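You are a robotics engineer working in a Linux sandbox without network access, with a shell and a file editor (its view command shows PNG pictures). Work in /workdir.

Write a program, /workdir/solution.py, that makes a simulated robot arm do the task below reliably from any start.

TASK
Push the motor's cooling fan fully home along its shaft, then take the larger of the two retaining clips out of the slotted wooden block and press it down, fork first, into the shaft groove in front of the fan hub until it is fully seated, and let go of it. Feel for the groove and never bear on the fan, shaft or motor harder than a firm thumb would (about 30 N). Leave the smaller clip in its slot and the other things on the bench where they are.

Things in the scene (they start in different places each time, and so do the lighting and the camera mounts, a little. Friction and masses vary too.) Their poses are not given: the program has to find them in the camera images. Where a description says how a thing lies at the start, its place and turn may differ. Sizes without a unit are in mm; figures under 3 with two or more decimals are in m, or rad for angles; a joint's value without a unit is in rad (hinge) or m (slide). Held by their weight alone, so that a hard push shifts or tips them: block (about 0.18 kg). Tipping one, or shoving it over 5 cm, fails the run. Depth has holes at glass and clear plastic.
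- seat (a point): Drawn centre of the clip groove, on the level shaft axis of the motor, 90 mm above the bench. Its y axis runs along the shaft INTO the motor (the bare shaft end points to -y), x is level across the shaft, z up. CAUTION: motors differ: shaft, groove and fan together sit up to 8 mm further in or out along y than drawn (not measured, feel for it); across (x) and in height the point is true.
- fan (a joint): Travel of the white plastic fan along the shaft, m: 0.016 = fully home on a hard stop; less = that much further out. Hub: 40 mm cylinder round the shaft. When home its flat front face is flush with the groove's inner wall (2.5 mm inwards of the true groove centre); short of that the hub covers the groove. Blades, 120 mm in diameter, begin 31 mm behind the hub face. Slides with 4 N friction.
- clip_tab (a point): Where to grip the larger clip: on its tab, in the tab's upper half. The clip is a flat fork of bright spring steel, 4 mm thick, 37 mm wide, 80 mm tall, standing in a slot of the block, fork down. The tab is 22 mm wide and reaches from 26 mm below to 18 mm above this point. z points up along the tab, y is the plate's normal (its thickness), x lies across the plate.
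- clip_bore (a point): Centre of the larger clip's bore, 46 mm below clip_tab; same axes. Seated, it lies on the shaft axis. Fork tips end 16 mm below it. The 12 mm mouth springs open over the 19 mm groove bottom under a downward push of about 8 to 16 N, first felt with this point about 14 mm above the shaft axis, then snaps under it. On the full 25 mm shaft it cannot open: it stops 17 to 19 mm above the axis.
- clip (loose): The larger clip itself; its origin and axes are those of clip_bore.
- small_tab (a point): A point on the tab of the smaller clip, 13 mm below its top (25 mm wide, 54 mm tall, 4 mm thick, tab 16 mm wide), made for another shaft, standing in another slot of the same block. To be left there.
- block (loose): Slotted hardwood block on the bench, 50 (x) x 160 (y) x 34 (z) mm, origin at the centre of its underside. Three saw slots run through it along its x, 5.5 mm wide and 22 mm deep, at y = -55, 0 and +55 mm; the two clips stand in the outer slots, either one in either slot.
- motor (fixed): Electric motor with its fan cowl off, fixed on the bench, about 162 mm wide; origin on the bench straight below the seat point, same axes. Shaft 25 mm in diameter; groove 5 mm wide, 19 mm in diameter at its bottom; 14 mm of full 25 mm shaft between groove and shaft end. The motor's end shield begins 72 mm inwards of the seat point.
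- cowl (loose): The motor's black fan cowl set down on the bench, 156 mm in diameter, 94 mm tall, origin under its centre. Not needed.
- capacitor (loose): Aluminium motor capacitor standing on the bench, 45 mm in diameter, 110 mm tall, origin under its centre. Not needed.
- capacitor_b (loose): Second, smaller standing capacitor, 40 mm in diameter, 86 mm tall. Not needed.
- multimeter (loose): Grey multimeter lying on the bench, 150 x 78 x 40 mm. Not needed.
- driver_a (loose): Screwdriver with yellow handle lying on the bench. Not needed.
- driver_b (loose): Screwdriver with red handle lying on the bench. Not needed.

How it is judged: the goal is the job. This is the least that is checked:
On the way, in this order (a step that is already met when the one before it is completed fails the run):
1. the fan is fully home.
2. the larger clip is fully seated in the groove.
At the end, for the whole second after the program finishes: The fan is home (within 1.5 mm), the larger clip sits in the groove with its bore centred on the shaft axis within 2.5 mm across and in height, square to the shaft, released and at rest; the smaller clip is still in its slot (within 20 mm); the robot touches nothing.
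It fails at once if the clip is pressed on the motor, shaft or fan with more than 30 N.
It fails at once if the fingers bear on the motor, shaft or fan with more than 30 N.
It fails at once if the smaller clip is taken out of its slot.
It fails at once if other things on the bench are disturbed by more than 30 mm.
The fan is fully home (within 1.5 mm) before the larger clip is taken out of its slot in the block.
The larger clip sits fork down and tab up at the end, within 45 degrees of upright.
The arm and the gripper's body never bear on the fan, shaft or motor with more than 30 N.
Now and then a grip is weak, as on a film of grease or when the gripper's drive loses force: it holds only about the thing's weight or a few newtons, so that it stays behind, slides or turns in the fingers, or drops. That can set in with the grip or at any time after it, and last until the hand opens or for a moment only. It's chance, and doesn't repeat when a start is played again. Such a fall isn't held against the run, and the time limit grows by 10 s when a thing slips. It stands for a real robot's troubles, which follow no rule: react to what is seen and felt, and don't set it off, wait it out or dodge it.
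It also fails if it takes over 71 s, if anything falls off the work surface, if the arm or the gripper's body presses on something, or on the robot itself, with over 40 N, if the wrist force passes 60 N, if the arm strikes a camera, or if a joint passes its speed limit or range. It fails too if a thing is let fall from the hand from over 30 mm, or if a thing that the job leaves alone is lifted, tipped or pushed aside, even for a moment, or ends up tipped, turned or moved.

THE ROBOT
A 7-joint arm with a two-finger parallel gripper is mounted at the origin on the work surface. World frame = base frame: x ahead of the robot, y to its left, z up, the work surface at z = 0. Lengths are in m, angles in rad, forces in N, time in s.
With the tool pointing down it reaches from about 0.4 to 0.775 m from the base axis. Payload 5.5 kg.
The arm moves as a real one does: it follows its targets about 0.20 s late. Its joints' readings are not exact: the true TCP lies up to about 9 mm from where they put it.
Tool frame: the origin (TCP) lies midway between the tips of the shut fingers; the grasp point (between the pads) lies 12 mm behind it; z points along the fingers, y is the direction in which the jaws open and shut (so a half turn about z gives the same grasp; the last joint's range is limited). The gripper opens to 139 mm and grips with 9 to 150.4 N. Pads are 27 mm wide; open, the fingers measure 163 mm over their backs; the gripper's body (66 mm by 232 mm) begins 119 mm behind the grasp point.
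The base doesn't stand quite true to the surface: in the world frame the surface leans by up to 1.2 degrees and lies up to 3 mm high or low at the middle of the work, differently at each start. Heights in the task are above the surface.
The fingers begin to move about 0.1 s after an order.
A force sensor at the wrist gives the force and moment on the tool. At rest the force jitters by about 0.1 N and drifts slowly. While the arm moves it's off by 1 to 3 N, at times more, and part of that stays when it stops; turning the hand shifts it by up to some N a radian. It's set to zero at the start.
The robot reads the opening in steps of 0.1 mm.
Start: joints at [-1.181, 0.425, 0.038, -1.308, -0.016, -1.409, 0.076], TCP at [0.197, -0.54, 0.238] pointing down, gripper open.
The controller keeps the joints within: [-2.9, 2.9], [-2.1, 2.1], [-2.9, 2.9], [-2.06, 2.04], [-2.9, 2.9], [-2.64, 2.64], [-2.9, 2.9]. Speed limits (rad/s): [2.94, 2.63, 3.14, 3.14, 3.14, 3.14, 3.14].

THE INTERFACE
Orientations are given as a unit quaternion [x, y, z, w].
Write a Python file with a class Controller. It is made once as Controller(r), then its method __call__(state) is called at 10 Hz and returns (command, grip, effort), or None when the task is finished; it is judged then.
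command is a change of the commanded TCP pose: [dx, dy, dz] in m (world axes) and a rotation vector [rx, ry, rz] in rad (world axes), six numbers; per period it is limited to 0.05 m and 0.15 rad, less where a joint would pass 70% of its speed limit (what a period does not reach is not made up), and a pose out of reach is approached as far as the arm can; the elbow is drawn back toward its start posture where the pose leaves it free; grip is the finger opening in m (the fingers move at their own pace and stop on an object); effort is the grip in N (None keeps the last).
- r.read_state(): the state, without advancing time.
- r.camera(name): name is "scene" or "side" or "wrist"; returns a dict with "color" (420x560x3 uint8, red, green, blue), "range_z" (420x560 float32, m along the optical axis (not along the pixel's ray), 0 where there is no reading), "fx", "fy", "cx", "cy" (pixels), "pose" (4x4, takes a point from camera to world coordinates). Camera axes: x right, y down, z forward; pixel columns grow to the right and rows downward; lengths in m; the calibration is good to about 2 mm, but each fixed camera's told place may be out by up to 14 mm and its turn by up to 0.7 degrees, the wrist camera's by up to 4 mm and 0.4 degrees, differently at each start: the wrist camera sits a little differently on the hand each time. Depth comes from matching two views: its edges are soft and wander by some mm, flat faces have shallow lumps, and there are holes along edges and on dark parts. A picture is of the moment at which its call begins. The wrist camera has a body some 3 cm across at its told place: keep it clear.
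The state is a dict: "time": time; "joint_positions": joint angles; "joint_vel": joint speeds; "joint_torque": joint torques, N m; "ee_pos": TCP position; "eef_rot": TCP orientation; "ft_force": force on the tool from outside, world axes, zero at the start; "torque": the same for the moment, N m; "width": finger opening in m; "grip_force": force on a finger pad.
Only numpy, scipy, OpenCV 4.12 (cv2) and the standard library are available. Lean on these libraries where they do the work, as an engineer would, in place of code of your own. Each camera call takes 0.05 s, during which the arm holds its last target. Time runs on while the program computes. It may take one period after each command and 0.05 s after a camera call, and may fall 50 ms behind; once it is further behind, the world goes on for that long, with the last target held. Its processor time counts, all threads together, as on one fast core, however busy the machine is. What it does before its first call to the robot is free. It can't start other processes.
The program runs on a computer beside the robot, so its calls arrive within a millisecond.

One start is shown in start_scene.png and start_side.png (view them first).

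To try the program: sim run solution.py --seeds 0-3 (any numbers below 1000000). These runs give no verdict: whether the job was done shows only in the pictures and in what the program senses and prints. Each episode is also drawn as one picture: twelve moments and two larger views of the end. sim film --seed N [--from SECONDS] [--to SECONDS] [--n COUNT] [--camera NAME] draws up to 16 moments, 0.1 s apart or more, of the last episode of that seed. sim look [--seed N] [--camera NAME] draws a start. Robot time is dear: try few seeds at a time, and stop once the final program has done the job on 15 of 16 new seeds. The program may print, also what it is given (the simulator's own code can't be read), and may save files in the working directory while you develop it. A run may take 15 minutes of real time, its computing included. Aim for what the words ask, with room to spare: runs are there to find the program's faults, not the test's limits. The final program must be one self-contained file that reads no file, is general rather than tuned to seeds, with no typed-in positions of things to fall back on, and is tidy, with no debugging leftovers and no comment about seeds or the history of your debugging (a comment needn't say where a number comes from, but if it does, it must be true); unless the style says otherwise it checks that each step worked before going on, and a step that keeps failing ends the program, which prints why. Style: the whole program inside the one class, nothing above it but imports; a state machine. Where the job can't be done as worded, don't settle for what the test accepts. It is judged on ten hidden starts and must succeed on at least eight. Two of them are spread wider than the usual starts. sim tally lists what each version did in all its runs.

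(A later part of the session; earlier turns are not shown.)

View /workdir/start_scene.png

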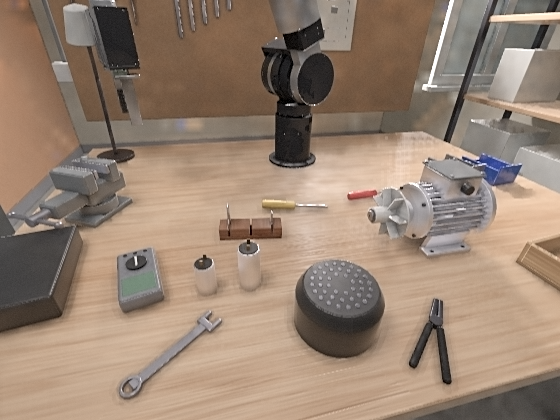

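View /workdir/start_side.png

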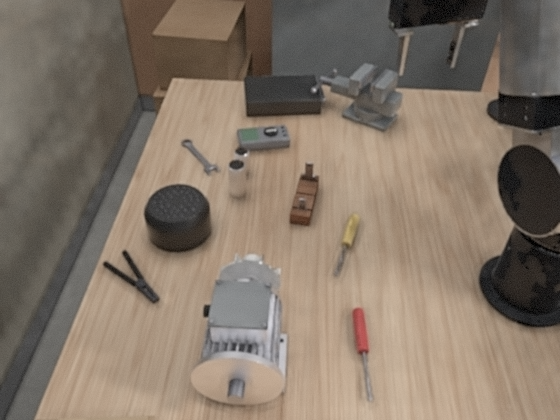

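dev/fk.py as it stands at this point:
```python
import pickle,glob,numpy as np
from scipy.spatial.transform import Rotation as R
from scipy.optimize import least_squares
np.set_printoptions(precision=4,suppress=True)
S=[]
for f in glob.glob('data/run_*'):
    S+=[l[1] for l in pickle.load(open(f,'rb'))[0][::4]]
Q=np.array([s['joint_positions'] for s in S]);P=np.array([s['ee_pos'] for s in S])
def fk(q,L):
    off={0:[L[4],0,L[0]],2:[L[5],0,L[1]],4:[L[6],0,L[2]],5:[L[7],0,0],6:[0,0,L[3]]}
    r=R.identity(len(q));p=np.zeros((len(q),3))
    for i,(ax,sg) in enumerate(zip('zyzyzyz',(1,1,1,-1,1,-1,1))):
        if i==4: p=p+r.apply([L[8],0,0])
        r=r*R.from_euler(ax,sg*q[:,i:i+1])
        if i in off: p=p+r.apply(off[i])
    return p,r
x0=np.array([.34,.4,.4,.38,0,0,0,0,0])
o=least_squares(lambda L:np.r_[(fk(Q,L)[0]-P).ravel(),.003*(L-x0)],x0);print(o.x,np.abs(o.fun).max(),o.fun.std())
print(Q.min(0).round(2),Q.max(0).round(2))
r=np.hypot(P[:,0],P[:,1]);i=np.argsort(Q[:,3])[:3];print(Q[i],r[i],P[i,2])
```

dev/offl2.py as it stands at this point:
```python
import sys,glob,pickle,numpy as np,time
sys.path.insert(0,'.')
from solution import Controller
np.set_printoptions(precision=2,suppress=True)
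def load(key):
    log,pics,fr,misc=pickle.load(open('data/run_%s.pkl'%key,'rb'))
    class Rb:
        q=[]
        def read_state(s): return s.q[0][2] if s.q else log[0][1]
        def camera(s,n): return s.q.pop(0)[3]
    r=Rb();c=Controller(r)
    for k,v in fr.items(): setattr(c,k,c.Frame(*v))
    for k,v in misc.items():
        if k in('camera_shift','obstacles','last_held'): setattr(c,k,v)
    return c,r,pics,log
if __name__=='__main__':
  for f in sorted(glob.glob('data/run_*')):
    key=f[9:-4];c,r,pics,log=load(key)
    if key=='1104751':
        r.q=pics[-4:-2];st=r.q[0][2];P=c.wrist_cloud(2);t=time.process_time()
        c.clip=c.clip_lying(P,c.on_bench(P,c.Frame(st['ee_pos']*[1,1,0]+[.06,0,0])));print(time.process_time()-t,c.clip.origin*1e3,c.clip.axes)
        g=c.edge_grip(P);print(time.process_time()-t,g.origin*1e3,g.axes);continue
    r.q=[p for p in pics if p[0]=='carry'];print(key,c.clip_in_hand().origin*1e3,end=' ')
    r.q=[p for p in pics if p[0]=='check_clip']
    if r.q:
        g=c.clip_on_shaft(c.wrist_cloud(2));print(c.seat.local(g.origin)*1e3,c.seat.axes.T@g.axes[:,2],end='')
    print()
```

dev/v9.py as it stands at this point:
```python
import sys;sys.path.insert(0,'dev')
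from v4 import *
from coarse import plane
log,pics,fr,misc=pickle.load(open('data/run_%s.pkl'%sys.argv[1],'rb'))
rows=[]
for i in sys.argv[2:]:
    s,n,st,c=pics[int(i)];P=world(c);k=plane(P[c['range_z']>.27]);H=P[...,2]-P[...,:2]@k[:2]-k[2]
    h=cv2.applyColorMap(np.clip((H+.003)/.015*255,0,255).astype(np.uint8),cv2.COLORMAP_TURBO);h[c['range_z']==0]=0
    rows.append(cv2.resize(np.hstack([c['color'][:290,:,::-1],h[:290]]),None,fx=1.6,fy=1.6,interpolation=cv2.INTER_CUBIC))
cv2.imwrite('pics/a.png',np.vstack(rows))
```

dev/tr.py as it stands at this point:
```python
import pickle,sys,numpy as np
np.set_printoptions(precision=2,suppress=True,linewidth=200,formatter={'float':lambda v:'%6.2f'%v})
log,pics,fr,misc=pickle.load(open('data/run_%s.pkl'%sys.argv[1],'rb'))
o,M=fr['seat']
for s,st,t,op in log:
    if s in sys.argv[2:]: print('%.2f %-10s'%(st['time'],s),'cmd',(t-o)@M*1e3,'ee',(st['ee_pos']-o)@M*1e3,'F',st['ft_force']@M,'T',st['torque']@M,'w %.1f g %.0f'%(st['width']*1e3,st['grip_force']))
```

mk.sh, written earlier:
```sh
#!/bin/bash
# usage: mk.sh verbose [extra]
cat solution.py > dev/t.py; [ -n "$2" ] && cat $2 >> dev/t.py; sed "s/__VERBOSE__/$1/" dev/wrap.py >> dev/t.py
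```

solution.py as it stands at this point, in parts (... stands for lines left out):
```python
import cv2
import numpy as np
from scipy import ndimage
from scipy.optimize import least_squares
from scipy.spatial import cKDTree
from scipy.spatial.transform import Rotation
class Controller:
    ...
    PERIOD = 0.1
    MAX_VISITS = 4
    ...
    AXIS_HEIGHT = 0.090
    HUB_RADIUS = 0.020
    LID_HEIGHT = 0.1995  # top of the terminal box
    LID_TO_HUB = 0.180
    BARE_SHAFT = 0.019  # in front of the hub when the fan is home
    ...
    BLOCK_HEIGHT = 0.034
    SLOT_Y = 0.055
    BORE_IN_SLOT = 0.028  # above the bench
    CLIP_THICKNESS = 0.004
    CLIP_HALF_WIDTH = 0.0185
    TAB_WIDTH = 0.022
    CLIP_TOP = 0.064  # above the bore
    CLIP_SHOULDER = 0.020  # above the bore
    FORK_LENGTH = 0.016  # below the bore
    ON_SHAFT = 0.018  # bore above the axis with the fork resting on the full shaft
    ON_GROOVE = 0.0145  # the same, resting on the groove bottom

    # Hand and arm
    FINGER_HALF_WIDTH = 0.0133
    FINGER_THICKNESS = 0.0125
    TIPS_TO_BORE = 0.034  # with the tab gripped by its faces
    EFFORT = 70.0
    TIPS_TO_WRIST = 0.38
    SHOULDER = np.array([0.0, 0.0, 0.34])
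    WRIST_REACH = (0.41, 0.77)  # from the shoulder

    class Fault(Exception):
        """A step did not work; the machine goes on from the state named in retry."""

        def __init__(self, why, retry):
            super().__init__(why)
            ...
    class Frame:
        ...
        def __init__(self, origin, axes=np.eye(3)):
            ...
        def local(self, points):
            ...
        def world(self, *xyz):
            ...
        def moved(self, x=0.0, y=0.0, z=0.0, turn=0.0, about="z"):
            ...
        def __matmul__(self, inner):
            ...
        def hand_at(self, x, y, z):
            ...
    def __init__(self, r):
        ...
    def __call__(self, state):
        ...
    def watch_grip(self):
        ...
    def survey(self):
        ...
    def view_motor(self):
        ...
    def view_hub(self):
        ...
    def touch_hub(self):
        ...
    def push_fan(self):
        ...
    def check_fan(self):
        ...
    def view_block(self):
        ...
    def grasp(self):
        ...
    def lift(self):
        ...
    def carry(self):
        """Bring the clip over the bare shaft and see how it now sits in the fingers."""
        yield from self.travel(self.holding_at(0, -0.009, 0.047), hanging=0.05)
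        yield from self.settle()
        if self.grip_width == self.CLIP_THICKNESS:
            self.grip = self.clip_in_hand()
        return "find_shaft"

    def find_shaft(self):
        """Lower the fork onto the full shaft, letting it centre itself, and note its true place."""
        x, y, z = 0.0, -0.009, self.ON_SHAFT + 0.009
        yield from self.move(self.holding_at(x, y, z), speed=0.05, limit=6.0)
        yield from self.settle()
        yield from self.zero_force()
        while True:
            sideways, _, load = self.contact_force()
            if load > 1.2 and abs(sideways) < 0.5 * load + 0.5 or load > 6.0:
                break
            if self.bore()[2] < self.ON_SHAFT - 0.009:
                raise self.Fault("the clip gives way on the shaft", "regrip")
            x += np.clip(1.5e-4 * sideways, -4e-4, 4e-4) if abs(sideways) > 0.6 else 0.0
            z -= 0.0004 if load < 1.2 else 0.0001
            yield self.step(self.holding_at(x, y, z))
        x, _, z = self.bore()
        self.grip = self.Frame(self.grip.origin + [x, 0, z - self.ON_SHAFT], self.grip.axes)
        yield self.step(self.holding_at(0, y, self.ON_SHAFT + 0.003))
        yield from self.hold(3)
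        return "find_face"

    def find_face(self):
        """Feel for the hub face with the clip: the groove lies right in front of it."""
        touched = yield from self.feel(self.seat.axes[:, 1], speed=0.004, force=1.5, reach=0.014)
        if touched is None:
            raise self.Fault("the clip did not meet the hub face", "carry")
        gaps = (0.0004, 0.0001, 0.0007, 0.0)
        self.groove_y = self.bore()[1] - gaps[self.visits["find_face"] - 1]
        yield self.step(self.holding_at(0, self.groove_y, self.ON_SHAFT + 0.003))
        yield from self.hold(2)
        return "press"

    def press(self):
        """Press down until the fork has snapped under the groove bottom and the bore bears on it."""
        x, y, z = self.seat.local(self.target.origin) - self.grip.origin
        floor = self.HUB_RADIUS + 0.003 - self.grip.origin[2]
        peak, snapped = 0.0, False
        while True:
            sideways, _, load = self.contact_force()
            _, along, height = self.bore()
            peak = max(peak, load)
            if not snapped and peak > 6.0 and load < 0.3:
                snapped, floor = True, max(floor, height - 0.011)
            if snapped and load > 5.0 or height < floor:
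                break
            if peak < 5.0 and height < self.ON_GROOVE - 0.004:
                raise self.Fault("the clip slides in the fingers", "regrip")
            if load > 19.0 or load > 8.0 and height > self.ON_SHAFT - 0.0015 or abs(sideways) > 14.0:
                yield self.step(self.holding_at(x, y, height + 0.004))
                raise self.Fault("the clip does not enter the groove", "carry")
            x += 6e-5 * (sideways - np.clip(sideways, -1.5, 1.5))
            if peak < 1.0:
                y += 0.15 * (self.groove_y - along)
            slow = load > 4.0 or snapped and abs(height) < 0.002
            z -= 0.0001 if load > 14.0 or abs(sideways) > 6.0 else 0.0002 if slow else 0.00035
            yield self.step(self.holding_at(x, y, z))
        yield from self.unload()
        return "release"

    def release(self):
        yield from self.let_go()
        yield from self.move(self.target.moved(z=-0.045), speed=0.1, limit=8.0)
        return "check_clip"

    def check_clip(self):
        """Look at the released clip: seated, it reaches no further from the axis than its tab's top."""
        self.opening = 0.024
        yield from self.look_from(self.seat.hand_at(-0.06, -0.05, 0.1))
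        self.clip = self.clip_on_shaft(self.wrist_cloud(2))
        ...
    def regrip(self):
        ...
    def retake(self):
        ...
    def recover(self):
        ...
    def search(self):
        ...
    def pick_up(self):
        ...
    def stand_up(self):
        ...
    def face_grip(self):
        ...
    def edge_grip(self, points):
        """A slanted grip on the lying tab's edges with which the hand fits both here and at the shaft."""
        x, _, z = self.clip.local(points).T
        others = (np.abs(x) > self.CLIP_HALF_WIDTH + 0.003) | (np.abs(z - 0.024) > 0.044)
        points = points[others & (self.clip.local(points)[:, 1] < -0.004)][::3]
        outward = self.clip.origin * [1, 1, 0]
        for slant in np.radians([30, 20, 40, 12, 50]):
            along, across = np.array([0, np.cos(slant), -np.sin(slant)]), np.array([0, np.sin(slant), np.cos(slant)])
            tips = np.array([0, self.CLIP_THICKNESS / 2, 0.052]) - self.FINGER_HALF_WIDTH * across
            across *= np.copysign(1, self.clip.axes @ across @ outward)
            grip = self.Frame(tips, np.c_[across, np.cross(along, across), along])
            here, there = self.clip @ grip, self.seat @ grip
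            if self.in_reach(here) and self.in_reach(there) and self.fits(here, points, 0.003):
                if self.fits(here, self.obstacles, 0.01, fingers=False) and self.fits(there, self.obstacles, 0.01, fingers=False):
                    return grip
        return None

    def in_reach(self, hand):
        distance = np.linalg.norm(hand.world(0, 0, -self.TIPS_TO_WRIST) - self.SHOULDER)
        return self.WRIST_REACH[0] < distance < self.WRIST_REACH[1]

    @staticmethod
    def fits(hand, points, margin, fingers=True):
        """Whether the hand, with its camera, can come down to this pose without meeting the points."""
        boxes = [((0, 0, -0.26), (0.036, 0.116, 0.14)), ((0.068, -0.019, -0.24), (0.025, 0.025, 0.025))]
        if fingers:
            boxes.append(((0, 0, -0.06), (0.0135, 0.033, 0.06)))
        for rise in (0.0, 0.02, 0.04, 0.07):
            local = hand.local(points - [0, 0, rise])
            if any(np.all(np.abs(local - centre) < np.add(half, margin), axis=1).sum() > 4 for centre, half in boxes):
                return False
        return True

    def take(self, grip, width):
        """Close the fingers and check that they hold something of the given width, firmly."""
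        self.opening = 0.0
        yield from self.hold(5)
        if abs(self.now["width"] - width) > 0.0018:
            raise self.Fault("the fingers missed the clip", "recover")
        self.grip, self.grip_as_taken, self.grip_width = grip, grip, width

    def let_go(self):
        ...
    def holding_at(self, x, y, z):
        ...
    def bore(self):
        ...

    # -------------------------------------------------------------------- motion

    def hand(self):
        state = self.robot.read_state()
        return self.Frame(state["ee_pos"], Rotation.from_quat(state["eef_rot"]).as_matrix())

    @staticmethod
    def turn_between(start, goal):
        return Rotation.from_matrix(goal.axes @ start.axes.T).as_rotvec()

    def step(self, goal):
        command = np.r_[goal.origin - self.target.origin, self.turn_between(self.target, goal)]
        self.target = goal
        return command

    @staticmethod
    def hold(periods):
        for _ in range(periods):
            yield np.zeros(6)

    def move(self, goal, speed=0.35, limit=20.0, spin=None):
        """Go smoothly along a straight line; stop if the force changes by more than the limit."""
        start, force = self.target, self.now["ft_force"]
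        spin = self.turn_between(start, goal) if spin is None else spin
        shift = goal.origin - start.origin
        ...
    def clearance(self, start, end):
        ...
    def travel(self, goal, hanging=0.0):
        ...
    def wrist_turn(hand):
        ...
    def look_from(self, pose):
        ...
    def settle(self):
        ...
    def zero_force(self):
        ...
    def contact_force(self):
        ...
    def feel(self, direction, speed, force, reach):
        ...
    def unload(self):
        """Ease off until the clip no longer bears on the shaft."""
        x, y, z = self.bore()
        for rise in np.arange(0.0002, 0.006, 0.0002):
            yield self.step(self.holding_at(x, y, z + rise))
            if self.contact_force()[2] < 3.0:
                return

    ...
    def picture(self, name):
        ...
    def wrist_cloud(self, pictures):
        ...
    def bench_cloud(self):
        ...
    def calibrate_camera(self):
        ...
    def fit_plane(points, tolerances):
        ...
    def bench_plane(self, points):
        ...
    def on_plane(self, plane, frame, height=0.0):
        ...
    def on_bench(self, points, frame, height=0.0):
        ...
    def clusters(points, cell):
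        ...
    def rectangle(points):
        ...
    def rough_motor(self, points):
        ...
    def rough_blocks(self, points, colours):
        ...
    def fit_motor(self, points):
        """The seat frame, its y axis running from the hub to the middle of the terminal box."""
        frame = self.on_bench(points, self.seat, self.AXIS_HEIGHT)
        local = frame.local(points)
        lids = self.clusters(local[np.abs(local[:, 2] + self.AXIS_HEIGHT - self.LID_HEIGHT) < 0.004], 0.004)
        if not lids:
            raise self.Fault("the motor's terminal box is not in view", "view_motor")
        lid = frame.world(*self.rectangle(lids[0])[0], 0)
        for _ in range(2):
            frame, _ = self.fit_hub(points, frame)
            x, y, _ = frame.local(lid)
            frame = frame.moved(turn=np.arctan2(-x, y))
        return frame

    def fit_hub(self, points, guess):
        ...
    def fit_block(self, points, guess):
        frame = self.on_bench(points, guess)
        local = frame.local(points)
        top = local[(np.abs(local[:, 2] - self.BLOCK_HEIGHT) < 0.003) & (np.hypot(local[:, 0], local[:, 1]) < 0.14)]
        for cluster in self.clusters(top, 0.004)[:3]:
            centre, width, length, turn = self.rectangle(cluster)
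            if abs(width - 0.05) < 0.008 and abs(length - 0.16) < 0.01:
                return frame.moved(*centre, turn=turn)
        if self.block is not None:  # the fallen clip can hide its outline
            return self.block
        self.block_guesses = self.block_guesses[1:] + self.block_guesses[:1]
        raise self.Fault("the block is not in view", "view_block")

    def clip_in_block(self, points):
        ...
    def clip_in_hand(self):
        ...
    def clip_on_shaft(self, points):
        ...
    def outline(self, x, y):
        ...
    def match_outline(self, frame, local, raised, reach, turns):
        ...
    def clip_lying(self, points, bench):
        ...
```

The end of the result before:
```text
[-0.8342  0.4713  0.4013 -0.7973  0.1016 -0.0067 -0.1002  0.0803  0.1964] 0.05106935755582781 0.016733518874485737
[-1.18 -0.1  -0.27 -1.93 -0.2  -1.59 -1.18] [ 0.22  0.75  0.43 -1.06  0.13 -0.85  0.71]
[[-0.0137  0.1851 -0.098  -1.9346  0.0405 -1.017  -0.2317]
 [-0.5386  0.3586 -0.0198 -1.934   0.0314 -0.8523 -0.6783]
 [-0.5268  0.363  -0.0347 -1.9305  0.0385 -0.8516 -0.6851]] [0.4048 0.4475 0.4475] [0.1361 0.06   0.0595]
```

```bash
cd /workdir; cat > dev/fk.py <<'E'
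import pickle,glob,numpy as np
from scipy.spatial.transform import Rotation as R
np.set_printoptions(precision=4,suppress=True)
S=[]
for f in glob.glob('data/run_*'):
    S+=[l[1] for l in pickle.load(open(f,'rb'))[0][::2]]
Q=np.array([s['joint_positions'] for s in S]);P=np.array([s['ee_pos'] for s in S])
r=R.identity(len(Q));Ms=[r.as_matrix()]
for i,(ax,sg) in enumerate(zip('zyzyzyz',(1,1,1,-1,1,-1,1))):
    r=r*R.from_euler(ax,sg*Q[:,i:i+1]);Ms.append(r.as_matrix())
print(np.abs((r*R.from_euler('z',np.pi)*R.from_quat([s['eef_rot'] for s in S]).inv()).as_rotvec()).max(0))
A=np.concatenate(Ms,2).reshape(-1,24)
x=np.linalg.lstsq(A,P.ravel(),rcond=1e-6)[0];print(x.reshape(8,3),np.abs(A@x-P.ravel()).max())
E
python3 dev/fk.py
```

```text
[0. 0. 0.]
[[-0.     -0.      0.1618]
 [ 0.      0.0496  0.1618]
 [ 0.      0.0496  0.2335]
 [-0.     -0.0381  0.2335]
 [ 0.     -0.0381  0.1913]
 [-0.     -0.0299  0.1913]
 [ 0.     -0.0299  0.2238]
 [ 0.     -0.      0.2238]] 2.4980018054066022e-15
```

```bash
cd /workdir; python3 - <<'E'
s=open('solution.py').read()
s=s.replace("TIPS_TO_WRIST = 0.38","TIPS_TO_WRIST = 0.448").replace("[0.0, 0.0, 0.34]","[0.0, 0.0, 0.324]").replace("(0.41, 0.77)","(0.455, 0.83)")
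s=s.replace("[30, 20, 40, 12, 50]","[30, 20, 40, 12, 50, 5]")
s=s.replace("""        boxes = [((0, 0, -0.26), (0.036, 0.116, 0.14)), ((0.068, -0.019, -0.24), (0.025, 0.025, 0.025))]
""","""        boxes = [  # centre and half size, hand frame: body, camera, wrist
            ((0, 0, -0.18), (0.034, 0.116, 0.06)),
            ((0.068, -0.019, -0.24), (0.025, 0.025, 0.025)),
            ((0, 0, -0.39), (0.08, 0.08, 0.15)),
        ]
""")
open('solution.py','w').write(s)
E
python3 dev/offl2.py
```

```text
0.3483169399999999 [447.8  -37.29   3.18] [[ 0.88  0.   -0.48]
 [ 0.48  0.02  0.88]
 [ 0.01 -1.    0.01]]
Traceback (most recent call last):
  File "/workdir/dev/offl2.py", line 22, in <module>
    g=c.edge_grip(P);print(time.process_time()-t,g.origin*1e3,g.axes);continue
                                                 ^^^^^^^^
AttributeError: 'NoneType' object has no attribute 'origin'
```

```bash
cd /workdir; sed -i 's/(0.455, 0.83)/(0.45, 0.83)/' solution.py; sed -i 's/print(time.process_time()-t,g.origin\*1e3,g.axes)/print(g)/' dev/offl2.py; python3 dev/offl2.py; dev/mk.sh 0;  sim run dev/t.py --seeds 9-12 | grep -v drawn
```

```text
0.42898517000000014 [447.8  -37.29   3.18] [[ 0.88  0.   -0.48]
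 [ 0.48  0.02  0.88]
 [ 0.01 -1.    0.01]]
None
1116950 [ 0.  0. 34.] [ 0.02 -3.27  1.11] [ 0.02 -0.    1.  ]
1126118 [ 0.  0. 34.] [ 0.02 -4.01  0.41] [0.04 0.   1.  ]
1127027 [ 0.  0. 34.] [ 0.01 -4.79  0.54] [0.02 0.   1.  ]
1127093 [ 0.  0. 34.] [ 0.03 -4.6   0.78] [ 0.04 -0.    1.  ]
1130146 [ 0.  0. 34.] [ 0.02 -4.33  1.34] [0.02 0.   1.  ]
1131900 [ 0.  0. 34.] [ 0.66 -4.54 15.02] [0.04 0.   1.  ]
1137549 [ 0.  0. 34.] [ 0.   -4.95  0.05] [ 0.02 -0.    1.  ]
1157695 [ 0.  0. 34.] 
seed 9: ran (45.6 s)
  peaks (forces smoothed over 0.04 s; joint_speed as a share of its limit): {'wrist_N': 14.44, 'joint_speed': 0.21}
  printed:
    The fan is home and the clip is seated, 0 degrees from upright.
    key 1125418 shift [ 0.17 -2.42 -0.6 ] survey@0.0 view_motor@0.1 view_hub@4.4 touch_hub@6.1 push_fan@10.0 check_fan@14.6 [bare 18.5] view_block@16.0 grasp@18.9 lift@21.8 carry@22.6 [hand [ 0.  0. 34.]] find_shaft@25.4 find_face@28.7 press@31.2 release@41.2 check_clip@42.3 [on shaft [ 0.   -3.55  0.93]] done@44.2
seed 10: ran (46.8 s)
  peaks (forces smoothed over 0.04 s; joint_speed as a share of its limit): {'wrist_N': 12.99, 'joint_speed': 0.36}
  printed:
    The fan is home and the clip is seated, 1 degrees from upright.
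    key 1126078 shift [ 2.04  2.14 -2.96] survey@0.0 view_motor@0.1 view_hub@5.1 touch_hub@6.8 push_fan@9.9 check_fan@15.5 [bare 17.3] view_block@16.9 grasp@19.6 lift@22.5 carry@23.3 [hand [ 0.  0. 34.]] find_shaft@26.5 find_face@30.4 press@32.9 release@42.7 check_clip@43.8 [on shaft [ 0.01 -2.59  0.75]] done@45.4
seed 11: ran (26.35 s)
  peaks (forces smoothed over 0.04 s; joint_speed as a share of its limit): {'wrist_N': 13.53, 'joint_speed': 0.49}
  printed:
    17.2 s, view_block: the block is not in view.
    19.6 s, view_block: the block is not in view.
    22.6 s, view_block: the block is not in view.
    24.9 s, view_block: the block is not in view.
    Giving up at 'view_block': the block is not in view.
    key 1106467 shift [ 3.36 -2.2  -2.49] survey@0.0 view_motor@0.1 view_hub@3.6 touch_hub@5.3 push_fan@8.9 check_fan@13.6 [bare 17.4] view_block@15.0
seed 12: ran (47.8 s)
  peaks (forces smoothed over 0.04 s; joint_speed as a share of its limit): {'wrist_N': 14.37, 'joint_speed': 0.39}
  printed:
    The fan is home and the clip is seated, 0 degrees from upright.
    key 1115581 shift [-0.98  0.01  3.35] survey@0.0 view_motor@0.1 view_hub@4.0 touch_hub@5.7 push_fan@10.8 check_fan@16.2 [bare 18.2] view_block@17.6 grasp@20.4 lift@23.6 carry@24.4 [hand [ 0.  0. 34.]] find_shaft@27.9 find_face@31.8 press@34.3 release@43.7 check_clip@44.8 [on shaft [ 0.   -3.76  0.31]] done@46.4
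4 run
```

```bash
cd /workdir; python3 - <<'E'
import sys;sys.path.insert(0,'dev')
from offl2 import *
c,r,pics,log=load('1106467')
print([(i,p[0]) for i,p in enumerate(pics)])
r.q=[p for p in pics if p[0]=='view_block'];P=c.wrist_cloud(3)
g=c.on_bench(P,c.Frame([.457,-.212,0]).moved(turn=np.radians(21)));L=g.local(P)
top=L[(np.abs(L[:,2]-.034)<.003)&(np.hypot(L[:,0],L[:,1])<.14)]
for cl in c.clusters(top,.004)[:3]: print(len(cl),c.rectangle(cl))
E
python3 dev/v9.py 1106467 13 16; python3 dev/tr.py 1126078 find_shaft find_face press | cut -c1-105 | awk 'NR<50||NR%2==0'
```

View /workdir/pics/a.png

```text
[(0, 'survey'), (1, 'survey'), (2, 'survey'), (3, 'survey'), (4, 'view_motor'), (5, 'view_motor'), (6, 'view_hub'), (7, 'view_hub'), (8, 'check_fan'), (9, 'check_fan'), (10, 'check_fan'), (11, 'view_block'), (12, 'view_block'), (13, 'view_block'), (14, 'view_block'), (15, 'view_block'), (16, 'view_block'), (17, 'view_block'), (18, 'view_block'), (19, 'view_block'), (20, 'view_block'), (21, 'view_block'), (22, 'view_block')]
24335 (array([0.  , 0.03]), 0.08821741491556168, 0.21145117282867432, np.float64(-0.25072183608691034))
31 (array([-0.1 ,  0.03]), 0.02605993114411831, 0.05345023795962334, np.float64(0.6744721776734679))
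20 (array([-0.1 , -0.04]), 0.010992348194122314, 0.04484844580292702, np.float64(1.4250736114259954))
26.50 find_shaft cmd [ -0.00  -9.00  79.52] ee [ -0.07  -9.06  81.00] F [  0.69  -1.44  -0.47] T [  0.01 
26.70 find_shaft cmd [  0.00  -9.00  75.81] ee [ -0.06  -9.08  80.98] F [  0.72  -1.65  -0.18] T [  0.03 
26.80 find_shaft cmd [ -0.00  -9.00  71.00] ee [  0.02  -9.06  80.45] F [  0.83  -1.46  -0.17] T [ -0.00 
26.90 find_shaft cmd [ -0.00  -9.00  66.19] ee [  0.12  -9.00  78.80] F [  0.75  -1.55  -0.30] T [  0.01 
27.00 find_shaft cmd [  0.00  -9.00  62.48] ee [  0.22  -8.81  76.05] F [  0.37  -1.58  -0.09] T [  0.01 
27.10 find_shaft cmd [ -0.00  -9.00  61.00] ee [  0.22  -8.52  71.98] F [  0.70  -1.72  -0.54] T [  0.01 
27.20 find_shaft cmd [ -0.00  -9.00  61.00] ee [ -0.03  -8.43  67.08] F [  1.02  -1.18  -0.23] T [  0.02 
27.30 find_shaft cmd [ -0.00  -9.00  61.00] ee [ -0.27  -8.72  63.32] F [  1.05  -1.14  -0.53] T [ -0.02 
27.40 find_shaft cmd [ -0.00  -9.00  61.00] ee [ -0.32  -8.76  61.62] F [  0.60  -1.33  -1.12] T [  0.01 
27.50 find_shaft cmd [ -0.00  -9.00  61.00] ee [ -0.12  -9.18  61.21] F [  0.63  -1.37  -0.28] T [ -0.01 
27.60 find_shaft cmd [ -0.00  -9.00  61.00] ee [  0.01  -9.75  61.02] F [  0.71  -1.42  -0.55] T [ -0.02 
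27.70 find_shaft cmd [ -0.00  -9.00  61.00] ee [ -0.03  -9.63  60.81] F [  0.60  -1.57  -0.44] T [  0.00 
27.80 find_shaft cmd [ -0.00  -9.00  61.00] ee [ -0.12  -9.35  60.62] F [  0.72  -1.39  -0.30] T [  0.02 
27.90 find_shaft cmd [ -0.00  -9.00  61.00] ee [ -0.17  -9.24  60.47] F [  0.59  -1.35  -0.33] T [  0.01 
28.00 find_shaft cmd [ -0.00  -9.00  61.00] ee [ -0.21  -9.19  60.33] F [  0.68  -1.35  -0.44] T [  0.01 
28.10 find_shaft cmd [ -0.00  -9.00  60.60] ee [ -0.24  -9.17  60.26] F [  0.82  -1.48  -0.57] T [  0.01 
28.20 find_shaft cmd [ -0.00  -9.00  60.20] ee [ -0.19  -9.14  60.49] F [  0.46  -1.51  -0.28] T [  0.01 
28.30 find_shaft cmd [ -0.00  -9.00  59.80] ee [ -0.09  -9.11  60.66] F [  0.74  -1.67  -0.43] T [  0.02 
28.40 find_shaft cmd [  0.00  -9.00  59.40] ee [ -0.07  -9.08  60.51] F [  0.63  -1.31  -0.36] T [  0.00 
28.50 find_shaft cmd [ -0.00  -9.00  59.00] ee [ -0.09  -9.08  60.16] F [  0.96  -1.28  -0.39] T [  0.00 
28.60 find_shaft cmd [ -0.00  -9.00  58.60] ee [ -0.08  -9.07  59.81] F [  0.93  -1.57  -0.50] T [  0.01 
28.70 find_shaft cmd [ -0.00  -9.00  58.20] ee [ -0.07  -9.07  59.46] F [  0.71  -1.43  -0.57] T [  0.01 
28.80 find_shaft cmd [ -0.00  -9.00  57.80] ee [ -0.05  -9.06  59.12] F [  0.77  -1.41  -0.45] T [  0.01 
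28.90 find_shaft cmd [ -0.00  -9.00  57.40] ee [ -0.04  -9.05  58.77] F [  0.80  -1.27  -0.45] T [  0.00 
29.00 find_shaft cmd [ -0.00  -9.00  57.00] ee [ -0.02  -9.05  58.43] F [  0.78  -1.25  -0.50] T [  0.01 
29.10 find_shaft cmd [ -0.00  -9.00  56.60] ee [ -0.01  -9.04  58.09] F [  0.88  -1.53  -0.70] T [  0.01 
29.20 find_shaft cmd [ -0.00  -9.00  56.20] ee [  0.01  -9.05  57.76] F [  0.53  -1.51  -0.52] T [  0.03 
29.30 find_shaft cmd [ -0.00  -9.00  55.80] ee [  0.02  -9.04  57.43] F [  0.65  -1.40  -0.49] T [  0.01 
29.40 find_shaft cmd [ -0.00  -9.00  55.40] ee [  0.03  -9.02  57.10] F [  0.72  -1.55  -0.39] T [  0.01 
29.50 find_shaft cmd [  0.00  -9.00  55.00] ee [  0.05  -9.02  56.77] F [  0.82  -1.34  -0.40] T [  0.03 
29.60 find_shaft cmd [ -0.00  -9.00  54.60] ee [  0.08  -9.02  56.46] F [  0.57  -1.58  -0.40] T [  0.00 
29.70 find_shaft cmd [ -0.00  -9.00  54.20] ee [  0.06  -9.02  55.96] F [  0.41  -1.46  -0.64] T [  0.01 
29.80 find_shaft cmd [ -0.00  -9.00  53.80] ee [  0.03  -9.05  55.28] F [  0.80  -1.45   0.07] T [  0.02 
29.90 find_shaft cmd [  0.10  -9.00  53.40] ee [  0.17  -9.08  54.79] F [  1.33  -1.43   0.46] T [  0.02 
30.00 find_shaft cmd [  0.25  -9.00  57.41] ee [  0.25  -9.10  54.41] F [  1.86  -1.60   1.41] T [  0.02 
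30.10 find_shaft cmd [  0.25  -9.00  57.41] ee [  0.31  -9.10  54.12] F [  2.11  -1.43   1.64] T [  0.01 
30.20 find_shaft cmd [  0.25  -9.00  57.41] ee [  0.26  -9.03  54.37] F [  2.19  -1.37  -0.26] T [  0.01 
30.30 find_shaft cmd [  0.25  -9.00  57.41] ee [ -0.10  -9.00  55.38] F [  1.38  -1.36  -0.06] T [  0.02 
30.40 find_face  cmd [  0.25  -9.00  57.41] ee [ -0.23  -9.04  55.89] F [  0.68  -1.26  -0.50] T [  0.02 
30.50 find_face  cmd [  0.25  -9.00  57.41] ee [ -0.25  -9.08  56.10] F [  0.67  -1.42  -0.28] T [  0.01 
30.60 find_face  cmd [  0.25  -8.60  57.41] ee [ -0.20  -9.10  56.25] F [  0.76  -1.29  -0.57] T [  0.01 
30.70 find_face  cmd [  0.25  -8.20  57.41] ee [ -0.07  -9.09  56.65] F [  0.76  -1.31  -0.28] T [  0.00 
30.80 find_face  cmd [  0.25  -7.80  57.41] ee [  0.08  -8.96  57.11] F [  0.66  -1.56  -0.23] T [  0.02 
30.90 find_face  cmd [  0.25  -7.40  57.41] ee [  0.20  -8.82  57.32] F [  0.57  -1.45  -0.51] T [  0.02 
31.00 find_face  cmd [  0.25  -7.00  57.41] ee [  0.29  -8.66  57.45] F [  0.52  -1.35  -0.37] T [  0.02 
31.10 find_face  cmd [  0.25  -6.60  57.41] ee [  0.40  -8.51  57.59] F [  0.76  -1.17  -0.55] T [  0.01 
31.20 find_face  cmd [  0.25  -6.20  57.41] ee [  0.47  -8.26  57.72] F [  0.67  -1.38  -0.41] T [  0.00 
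31.30 find_face  cmd [  0.25  -5.80  57.41] ee [  0.44  -7.63  57.85] F [  0.59  -1.23  -0.58] T [  0.01 
31.40 find_face  cmd [  0.25  -5.40  57.41] ee [  0.39  -6.92  57.97] F [  0.66  -1.38  -0.48] T [  0.01 
31.50 find_face  cmd [  0.25  -5.00  57.41] ee [  0.37  -6.32  58.11] F [  0.45  -1.56  -0.67] T [  0.01 
31.70 find_face  cmd [  0.25  -4.20  57.41] ee [  0.37  -5.40  58.21] F [  0.62  -1.30  -0.61] T [  0.01 
31.90 find_face  cmd [  0.25  -3.40  57.41] ee [  0.20  -4.63  57.58] F [  0.77  -1.38  -0.57] T [  0.01 
32.10 find_face  cmd [  0.25  -2.60  57.41] ee [  0.18  -3.85  57.45] F [  0.70  -1.60  -0.32] T [  0.01 
32.30 find_face  cmd [  0.25  -1.80  57.41] ee [  0.19  -3.04  57.45] F [  0.75  -1.74  -0.62] T [  0.01 
32.50 find_face  cmd [  0.25  -1.00  57.41] ee [  0.18  -2.27  57.44] F [  0.58  -1.83  -0.62] T [ -0.12 
32.70 find_face  cmd [  0.25  -2.58  57.41] ee [  0.19  -2.08  57.43] F [  0.36  -3.61  -0.08] T [ -0.70 
32.90 press      cmd [  0.25  -2.65  57.06] ee [  0.19  -2.07  57.43] F [  0.36  -3.82   0.18] T [ -0.72 
33.10 press      cmd [  0.25  -2.78  56.36] ee [ -0.12  -2.24  57.13] F [  0.51  -2.13  -0.22] T [ -0.18 
33.30 press      cmd [  0.25  -2.85  55.66] ee [ -0.11  -2.35  56.38] F [  0.46  -1.48  -0.44] T [  0.01 
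33.50 press      cmd [  0.25  -2.88  54.96] ee [  0.02  -2.53  55.78] F [  0.47  -1.39  -0.55] T [  0.02 
33.70 press      cmd [  0.25  -2.89  54.26] ee [  0.09  -2.54  55.25] F [  0.82  -1.54  -0.34] T [  0.00 
33.90 press      cmd [  0.25  -2.92  53.56] ee [  0.14  -2.46  54.75] F [  0.76  -1.51  -0.47] T [  0.02 
34.10 press      cmd [  0.25  -2.89  52.86] ee [  0.24  -2.78  54.29] F [  0.88  -1.76  -0.27] T [  0.01 
34.30 press      cmd [  0.25  -2.79  52.16] ee [  0.33  -2.92  53.84] F [  0.55  -1.63  -0.16] T [  0.01 
34.50 press      cmd [  0.25  -2.68  51.46] ee [  0.28  -2.96  52.83] F [  0.69  -1.64  -0.09] T [  0.02 
34.70 press      cmd [  0.25  -2.56  50.76] ee [  0.23  -3.00  51.82] F [  0.83  -1.60  -0.61] T [  0.01 
34.90 press      cmd [  0.25  -2.42  50.06] ee [  0.28  -3.04  51.14] F [  0.61  -1.56  -0.29] T [  0.01 
35.10 press      cmd [  0.25  -2.27  49.36] ee [  0.33  -3.07  50.43] F [  0.78  -1.76  -0.35] T [  0.00 
35.30 press      cmd [  0.25  -2.18  48.66] ee [  0.35  -2.77  49.75] F [  0.83  -1.48   0.10] T [ -0.01 
35.50 press      cmd [  0.25  -2.18  47.96] ee [  0.48  -2.37  49.18] F [  1.83  -1.51   1.28] T [ -0.06 
35.70 press      cmd [  0.30  -2.18  47.26] ee [  0.61  -2.34  48.58] F [  2.85  -1.91   2.78] T [ -0.11 
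35.90 press      cmd [  0.47  -2.18  46.71] ee [  0.72  -2.34  48.00] F [  3.46  -1.98   6.07] T [ -0.12 
36.10 press      cmd [  0.56  -2.18  46.31] ee [  0.84  -2.34  47.62] F [  2.82  -1.77   8.86] T [ -0.13 
36.30 press      cmd [  0.56  -2.18  45.91] ee [  0.92  -2.34  47.32] F [  2.03  -2.06  10.95] T [ -0.16 
36.50 press      cmd [  0.56  -2.18  45.51] ee [  0.96  -2.35  47.00] F [  1.59  -1.91  11.39] T [ -0.10 
36.70 press      cmd [  0.56  -2.18  45.11] ee [  1.00  -2.36  46.69] F [  1.55  -1.82  11.90] T [ -0.11 
36.90 press      cmd [  0.56  -2.18  44.71] ee [  0.97  -2.44  46.27] F [  1.53  -2.49  12.19] T [ -0.27 
37.10 press      cmd [  0.56  -2.18  44.31] ee [  1.00  -2.35  45.90] F [  1.44  -1.88  13.30] T [ -0.11 
37.30 press      cmd [  0.56  -2.18  43.91] ee [  0.97  -2.40  45.42] F [  1.28  -1.53  10.87] T [ -0.07 
37.50 press      cmd [  0.56  -2.18  43.51] ee [  0.97  -2.35  44.96] F [  2.06  -1.80  10.88] T [ -0.12 
37.70 press      cmd [  0.56  -2.18  43.11] ee [  0.94  -2.40  44.51] F [  1.88  -1.24   9.91] T [  0.04 
37.90 press      cmd [  0.56  -2.18  42.71] ee [  0.92  -2.43  44.04] F [  2.02  -1.18   8.16] T [  0.04 
38.10 press      cmd [  0.58  -2.18  42.31] ee [  0.87  -2.50  43.52] F [  2.25  -2.16   8.03] T [ -0.19 
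38.30 press      cmd [  0.60  -2.18  41.91] ee [  0.83  -2.42  43.04] F [  2.55  -2.75   7.08] T [ -0.47 
38.50 press      cmd [  0.62  -2.18  41.51] ee [  0.85  -2.39  42.58] F [  2.26  -1.72   6.03] T [ -0.11 
38.70 press      cmd [  0.68  -2.18  41.11] ee [  0.84  -2.37  42.12] F [  2.94  -2.57   4.76] T [ -0.29 
38.90 press      cmd [  0.84  -2.18  40.56] ee [  0.83  -2.37  41.46] F [  3.87  -1.95   2.32] T [ -0.13 
39.10 press      cmd [  1.05  -2.18  39.86] ee [  0.83  -2.36  40.86] F [  4.10  -2.58   1.91] T [ -0.35 
39.30 press      cmd [  1.27  -2.18  39.16] ee [  0.81  -2.36  40.03] F [  4.19  -3.46  -0.31] T [ -0.63 
39.50 press      cmd [  1.44  -2.18  38.46] ee [  0.80  -2.31  39.20] F [  3.44  -2.49  -1.66] T [ -0.38 
39.70 press      cmd [  1.49  -2.18  37.76] ee [  0.88  -2.27  38.56] F [  2.33  -3.45  -1.83] T [ -0.61 
39.90 press      cmd [  1.49  -2.18  37.36] ee [  1.04  -2.28  37.95] F [  1.62  -3.56  -2.44] T [ -0.62 
40.10 press      cmd [  1.49  -2.18  36.96] ee [  1.11  -2.28  37.40] F [  1.27  -3.43  -3.13] T [ -0.58 
40.30 press      cmd [  1.49  -2.18  36.56] ee [  1.19  -2.29  37.06] F [  1.01  -3.26  -3.34] T [ -0.58 
40.50 press      cmd [  1.49  -2.18  36.16] ee [  1.25  -2.30  36.70] F [  0.33  -3.32  -3.20] T [ -0.56 
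40.70 press      cmd [  1.49  -2.18  35.76] ee [  1.29  -2.31  36.30] F [  0.24  -2.98  -3.38] T [ -0.51 
40.90 press      cmd [  1.49  -2.18  35.36] ee [  1.32  -2.30  35.94] F [  0.02  -3.50  -3.14] T [ -0.62 
41.10 press      cmd [  1.49  -2.18  34.96] ee [  1.36  -2.28  35.58] F [ -0.14  -3.67  -2.79] T [ -0.65 
41.30 press      cmd [  1.49  -2.18  34.56] ee [  1.38  -2.29  35.20] F [ -0.38  -3.48  -2.51] T [ -0.65 
41.50 press      cmd [  1.49  -2.18  34.16] ee [  1.41  -2.29  34.82] F [ -0.41  -3.68  -1.99] T [ -0.63 
41.70 press      cmd [  1.49  -2.18  33.76] ee [  1.43  -2.30  34.44] F [ -0.46  -3.83  -1.17] T [ -0.67 
41.90 press      cmd [  1.47  -2.18  33.06] ee [  1.47  -2.30  34.12] F [ -1.10  -3.75   1.76] T [ -0.67 
42.10 press      cmd [  1.49  -2.29  34.44] ee [  1.52  -2.30  33.96] F [ -2.50  -3.67   8.01] T [ -0.64 
42.30 press      cmd [  1.49  -2.29  34.84] ee [  1.51  -2.30  33.96] F [ -2.55  -3.68   7.90] T [ -0.63 
42.50 press      cmd [  1.49  -2.29  35.24] ee [  1.51  -2.30  33.97] F [ -2.29  -3.62   6.48] T [ -0.62
```

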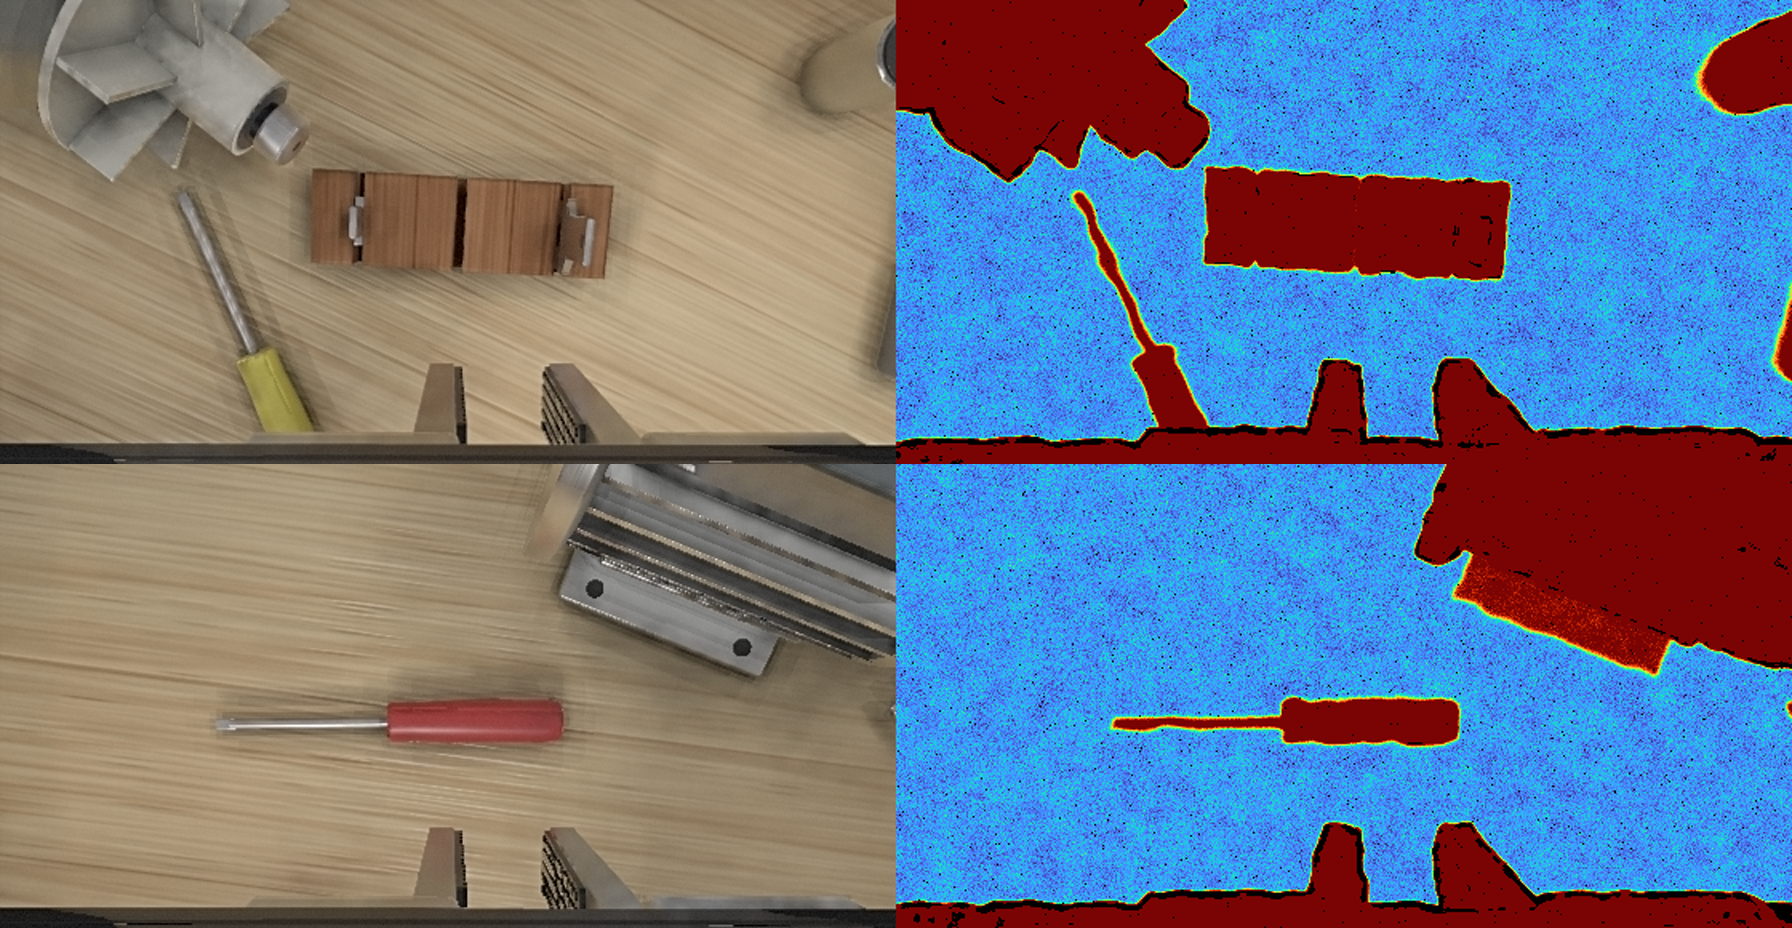

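```bash
cd /workdir; python3 - <<'E'
s=open('solution.py').read()
def rep(a,b):
    global s
    assert s.count(a)==1,a
    s=s.replace(a,b)
rep('''    @staticmethod
    def rectangle(points):''','''    @staticmethod
    def level_surface(points, height, tolerance):
        """Points on a level face at this height, without the sparse ones of soft depth edges."""
        points = points[np.abs(points[:, 2] - height) < tolerance]
        if not len(points):
            return points
        index = tuple(((points[:, :2] - points[:, :2].min(0)) / 0.003).astype(int).T)
        counts = np.zeros([i.max() + 1 for i in index])
        np.add.at(counts, index, 1)
        dense = ndimage.binary_opening(counts > 0.5 * np.median(counts[index]), np.ones((3, 3)))
        return points[ndimage.binary_dilation(dense, np.ones((3, 3)))[index]]

    @staticmethod
    def rectangle(points):''')
rep('''        top = local[(np.abs(local[:, 2] - self.BLOCK_HEIGHT) < 0.003) & (np.hypot(local[:, 0], local[:, 1]) < 0.14)]
        for cluster in self.clusters(top, 0.004)[:3]:''','''        top = self.level_surface(local[np.hypot(local[:, 0], local[:, 1]) < 0.14], self.BLOCK_HEIGHT, 0.003)
        for cluster in self.clusters(top, 0.005)[:3]:''')
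rep('''        local = frame.local(points)
        lids = self.clusters(local[np.abs(local[:, 2] + self.AXIS_HEIGHT - self.LID_HEIGHT) < 0.004], 0.004)''','''        lids = self.clusters(self.level_surface(frame.local(points), self.LID_HEIGHT - self.AXIS_HEIGHT, 0.004), 0.004)''')
a=s.index('    def find_shaft(self):');b=s.index('    def release(self):')
s=s[:a]+'''    def find_shaft(self):
        """Lower the fork onto the full shaft, letting it centre itself, and note where it rests."""
        x, y, z = 0.0, -0.008, self.ON_SHAFT + 0.009
        yield from self.move(self.holding_at(x, y, z), speed=0.05, limit=6.0)
        yield from self.hold(3)
        yield from self.zero_force()
        while True:
            sideways, _, load = self.contact_force()
            if load > 1.2 and abs(sideways) < 0.5 * load + 0.3 or load > 6.0:
                break
            if self.bore()[2] < self.ON_SHAFT - 0.009:
                raise self.Fault("the clip gives way on the shaft", "regrip")
            x += np.clip(1.5e-4 * sideways, -4e-4, 4e-4) if abs(sideways) > 0.6 else 0.0
            z -= 0.0004 if load < 1.2 else 0.0001
            yield self.step(self.holding_at(x, y, z))
        x, _, z = self.bore()
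        slid = z - self.ON_SHAFT if abs(z - self.ON_SHAFT) > 0.003 else 0.0
        self.grip = self.Frame(self.grip.origin + [x, 0, slid], self.grip.axes)
        yield self.step(self.holding_at(0, y, z - slid + 0.0025))
        yield from self.hold(2)
        return "find_face"

    def find_face(self):
        """Feel for the hub face with the clip: the groove lies right in front of it."""
        touched = yield from self.feel(self.seat.axes[:, 1], speed=0.004, force=1.2, reach=0.014)
        if touched is None:
            raise self.Fault("the clip did not meet the hub face", "carry")
        self.groove_y = self.bore()[1]
        yield self.step(self.Frame(self.target.origin - 0.0012 * self.seat.axes[:, 1], self.target.axes))
        yield from self.hold(1)
        return "press"

    def press(self):
        """Slide down the hub face until the fork has snapped round the groove bottom and the bore bears on it."""
        x, y, z = self.seat.local(self.target.origin) - self.grip.origin
        floor = self.HUB_RADIUS + 0.003 - self.grip.origin[2]  # keeps the fingertips off the hub
        lean_on_face = (0.7, 0.0, 2.0, 0.7)[self.visits["find_face"] - 1]
        peak, snapped = 0.0, False
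        while True:
            sideways, outward, load = self.contact_force() * [1, -1, 1]
            height = self.bore()[2]
            peak = max(peak, load)
            if not snapped and peak > 6.0 and load < 0.3:
                snapped, floor = True, max(floor, height - 0.011)
            if snapped and load > 5.0 or height < floor:
                break
            if peak < 5.0 and height < self.ON_GROOVE - 0.0055:
                raise self.Fault("the clip slides in the fingers", "regrip")
            if load > 19.0 or load > 8.0 and height > self.ON_SHAFT - 0.0015 or abs(sideways) > 14.0:
                yield self.step(self.holding_at(x, y, height + 0.004))
                raise self.Fault("the clip does not enter the groove", "carry")
            x += 6e-5 * (sideways - np.clip(sideways, -1.5, 1.5))
            y += 3e-5 * np.clip(lean_on_face - outward, -3.0, 3.0)
            if load > 14.0 or abs(sideways) > 6.0:
                z -= 0.0001
            elif snapped or load > max(4.0, peak - 2.0):
                z -= 0.00025
            else:
                z -= 0.0004
            yield self.step(self.holding_at(x, y, z))
        yield from self.unload()
        return "release"

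'''+s[b:]
rep("self.holding_at(0, -0.009, 0.047)","self.holding_at(0, -0.008, 0.047)")
rep('''        for rise in np.arange(0.0002, 0.006, 0.0002):
            yield self.step(self.holding_at(x, y, z + rise))
            if self.contact_force()[2] < 3.0:''','''        for rise in np.arange(0.0003, 0.006, 0.0003):
            yield self.step(self.holding_at(x, y, z + rise))
            if self.contact_force()[2] < 5.0:''')
open('solution.py','w').write(s)
E
cat > dev/offl3.py <<'E'
import sys;sys.path.insert(0,'dev')
from offl2 import *
for f in sorted(glob.glob('data/run_*')):
    key=f[9:-4];c,r,pics,log=load(key)
    r.q=[p for p in pics if p[0]=='view_block'];h=c.hand();P=c.wrist_cloud(3)
    g=c.Frame(h.world(.06,0,0)*[1,1,0],h.axes*[1,-1,-1]);old=getattr(c,'block',None);c.block=None;c.block_guesses=[g]
    t=time.process_time();c.block=c.fit_block(P,g);cl=c.clip_in_block(P)
    print(key,'%.2f'%(time.process_time()-t),None if old is None else old.local(c.block.origin)*1e3,c.block.local(cl.origin)*1e3,end=' ')
    r.q=[p for p in pics if p[0]=='view_motor']
    if r.q:
        s=c.fit_motor(c.wrist_cloud(2));print('dyaw %.2f'%np.degrees(s.axes[:,0]@c.seat.axes[:,1]),end='')
    print()
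E
python3 dev/offl3.py
cat > dev/inj_press.py <<'E'


_B0 = Controller
class Controller(_B0):
    weak = None
    def __call__(s, st):
        out = _B0.__call__(s, st)
        if out is None: return out
        if s.weak is None and s.state == 'press' and s.bore()[2] < 0.0155: s.weak = True
        if s.weak and out[1] > 0.005: s.weak = False
        return (out[0], 0.0045, out[2]) if s.weak else out
E
cat > dev/inj_drop.py <<'E'


_B0 = Controller
class Controller(_B0):
    n = 0
    def __call__(s, st):
        out = _B0.__call__(s, st)
        if out is None: return out
        if s.n == 0 and s.state == 'carry':
            a, b = s.clip.origin[:2], s.seat.origin[:2]
            if np.linalg.norm(st['ee_pos'][:2] - a) > FRAC * np.linalg.norm(b - a): s.n = 1
        if 0 < s.n < 3:
            s.n += 1; return out[0], 0.006, out[2]
        return out
E
dev/mk.sh 0 dev/inj_press.py; sim run dev/t.py --seeds 11 | grep -v drawn; sed 's/FRAC/0.5/' dev/inj_drop.py > dev/x.py; dev/mk.sh 1 dev/x.py; sim run dev/t.py --seeds 1
```

```text
1104751 0.15 [-0.    0.   -0.01] [-0.79 55.   28.  ] 
1106467 0.20 None [ -3. -55.  28.] dyaw 0.00
1115581 0.11 [0.   1.05 0.  ] [ -0.85 -55.    28.  ] dyaw 0.00
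1116950 0.13 [ 0.01 -0.09  0.  ] [  1.91 -55.    28.  ] dyaw -0.01
1125418 0.11 [ 0. -0. -0.] [ 0.03 55.   28.  ] dyaw 0.01
1126078 0.09 [ 0. -0.  0.] [ 3.18 55.   28.  ] dyaw 0.06
1126118 0.10 [ 0.06  0.   -0.  ] [ -3.13 -55.    28.  ] dyaw -0.02
1127027 0.11 [ 0.    0.25 -0.  ] [  3.14 -55.    28.  ] dyaw 0.02
1127093 0.11 [-0.29 -0.    0.03] [  3.39 -55.    28.  ] dyaw 0.00
1130146 0.12 [-0.01  0.    0.02] [ 2.19 55.   28.  ] dyaw 0.01
1131900 0.11 [-0.03  0.08 -0.03] [ -0.24 -55.    28.  ] dyaw -0.01
1137549 0.11 [-0.    0.    0.01] [  2.69 -55.    28.  ] dyaw 0.05
1157695 0.10 [0.03 0.04 0.02] [  2.55 -55.    28.  ] dyaw -0.00
seed 11: ran (44.7 s)
  peaks (forces smoothed over 0.04 s; joint_speed as a share of its limit): {'wrist_N': 13.53, 'joint_speed': 0.49}
  printed:
    33.0 s, press: the clip slides in the fingers.
    The fan is home and the clip is seated, 1 degrees from upright.
    key 1106467 shift [ 3.36 -2.2  -2.49] survey@0.0 view_motor@0.1 view_hub@3.6 touch_hub@5.3 push_fan@8.9 check_fan@13.6 [bare 17.4] view_block@15.0 grasp@17.2 lift@20.1 carry@20.9 [hand [ 0.  0. 34.]] find_shaft@23.5 find_face@27.1 press@29.3 regrip@33.0 press@34.8 release@40.3 check_clip@41.4 [on shaft [ 0.01 -4.08  0.68]] done@43.3
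1 run
seed 1: ran (38.03 s, 0.23 s of it while the program computed)
  peaks (forces smoothed over 0.04 s; joint_speed as a share of its limit): {'wrist_N': 14.59, 'joint_speed': 0.29}
  printed:
        0.0 -> survey 
        0.1 -> view_motor 
        hub [-0.36 -1.58 -0.  ] bare 3.3
        hub [0.33 0.03 0.  ] bare 3.3
        4.8 -> view_hub 
        hub [ 1.19 -1.14  0.61] bare 5.1
        6.5 -> touch_hub 
        10.5 -> push_fan 
        15.7 -> check_fan 
        hub [-0.78 -0.22 -0.06] bare 17.8
        17.1 -> view_block 
        20.6 -> grasp 
        23.9 -> lift [ 0.  0. 34.]
        24.7 -> carry [ 0.  0. 34.]
    27.0 s, carry: the clip has left the fingers.
        27.0 -> recover 
        28.8 -> search 
        match 0.735484778881073 [577.92  51.45  -3.6 ] [-0.22  0.98  0.01] [ 0.02 -0.    1.  ]
        match 0.7275905013084412 [578.01  51.44   0.48] [-0.27  0.96  0.01] [ 0.02 -0.    1.  ]
    30.5 s, search: the fallen clip lies where the hand cannot take it.
        match 0.7638126015663147 [578.37  49.5   -3.53] [-0.22  0.98  0.01] [ 0.02 -0.    1.  ]
        match 0.756671130657196 [578.45  49.49   0.5 ] [-0.22  0.98  0.01] [ 0.02 -0.    1.  ]
    32.5 s, search: the fallen clip lies where the hand cannot take it.
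        match 0.4759887158870697 [797.56 113.65  -8.06] [ 0.75 -0.66 -0.02] [ 0.02 -0.    1.  ]
        match 0.38151881098747253 [795.15 110.62   3.08] [ 0.8  -0.6  -0.02] [ 0.02 -0.    1.  ]
    34.6 s, search: the fallen clip is not in view.
        match 0.41873639822006226 [ 724.03 -257.87   -6.82] [ 0.6  -0.8  -0.01] [ 0.02 -0.    1.  ]
        match 0.05225195735692978 [ 721.5  -244.31   10.2 ] [ 0.4  -0.66  0.63] [0.21 0.74 0.64]
    36.5 s, search: the fallen clip is not in view.
    Giving up at 'search': the fallen clip is not in view.
    key 1130146 shift [ 1.72  2.09 -0.71] 
seed 1 drawn, picture: /workdir/pics/film_33_1.png
1 run
```

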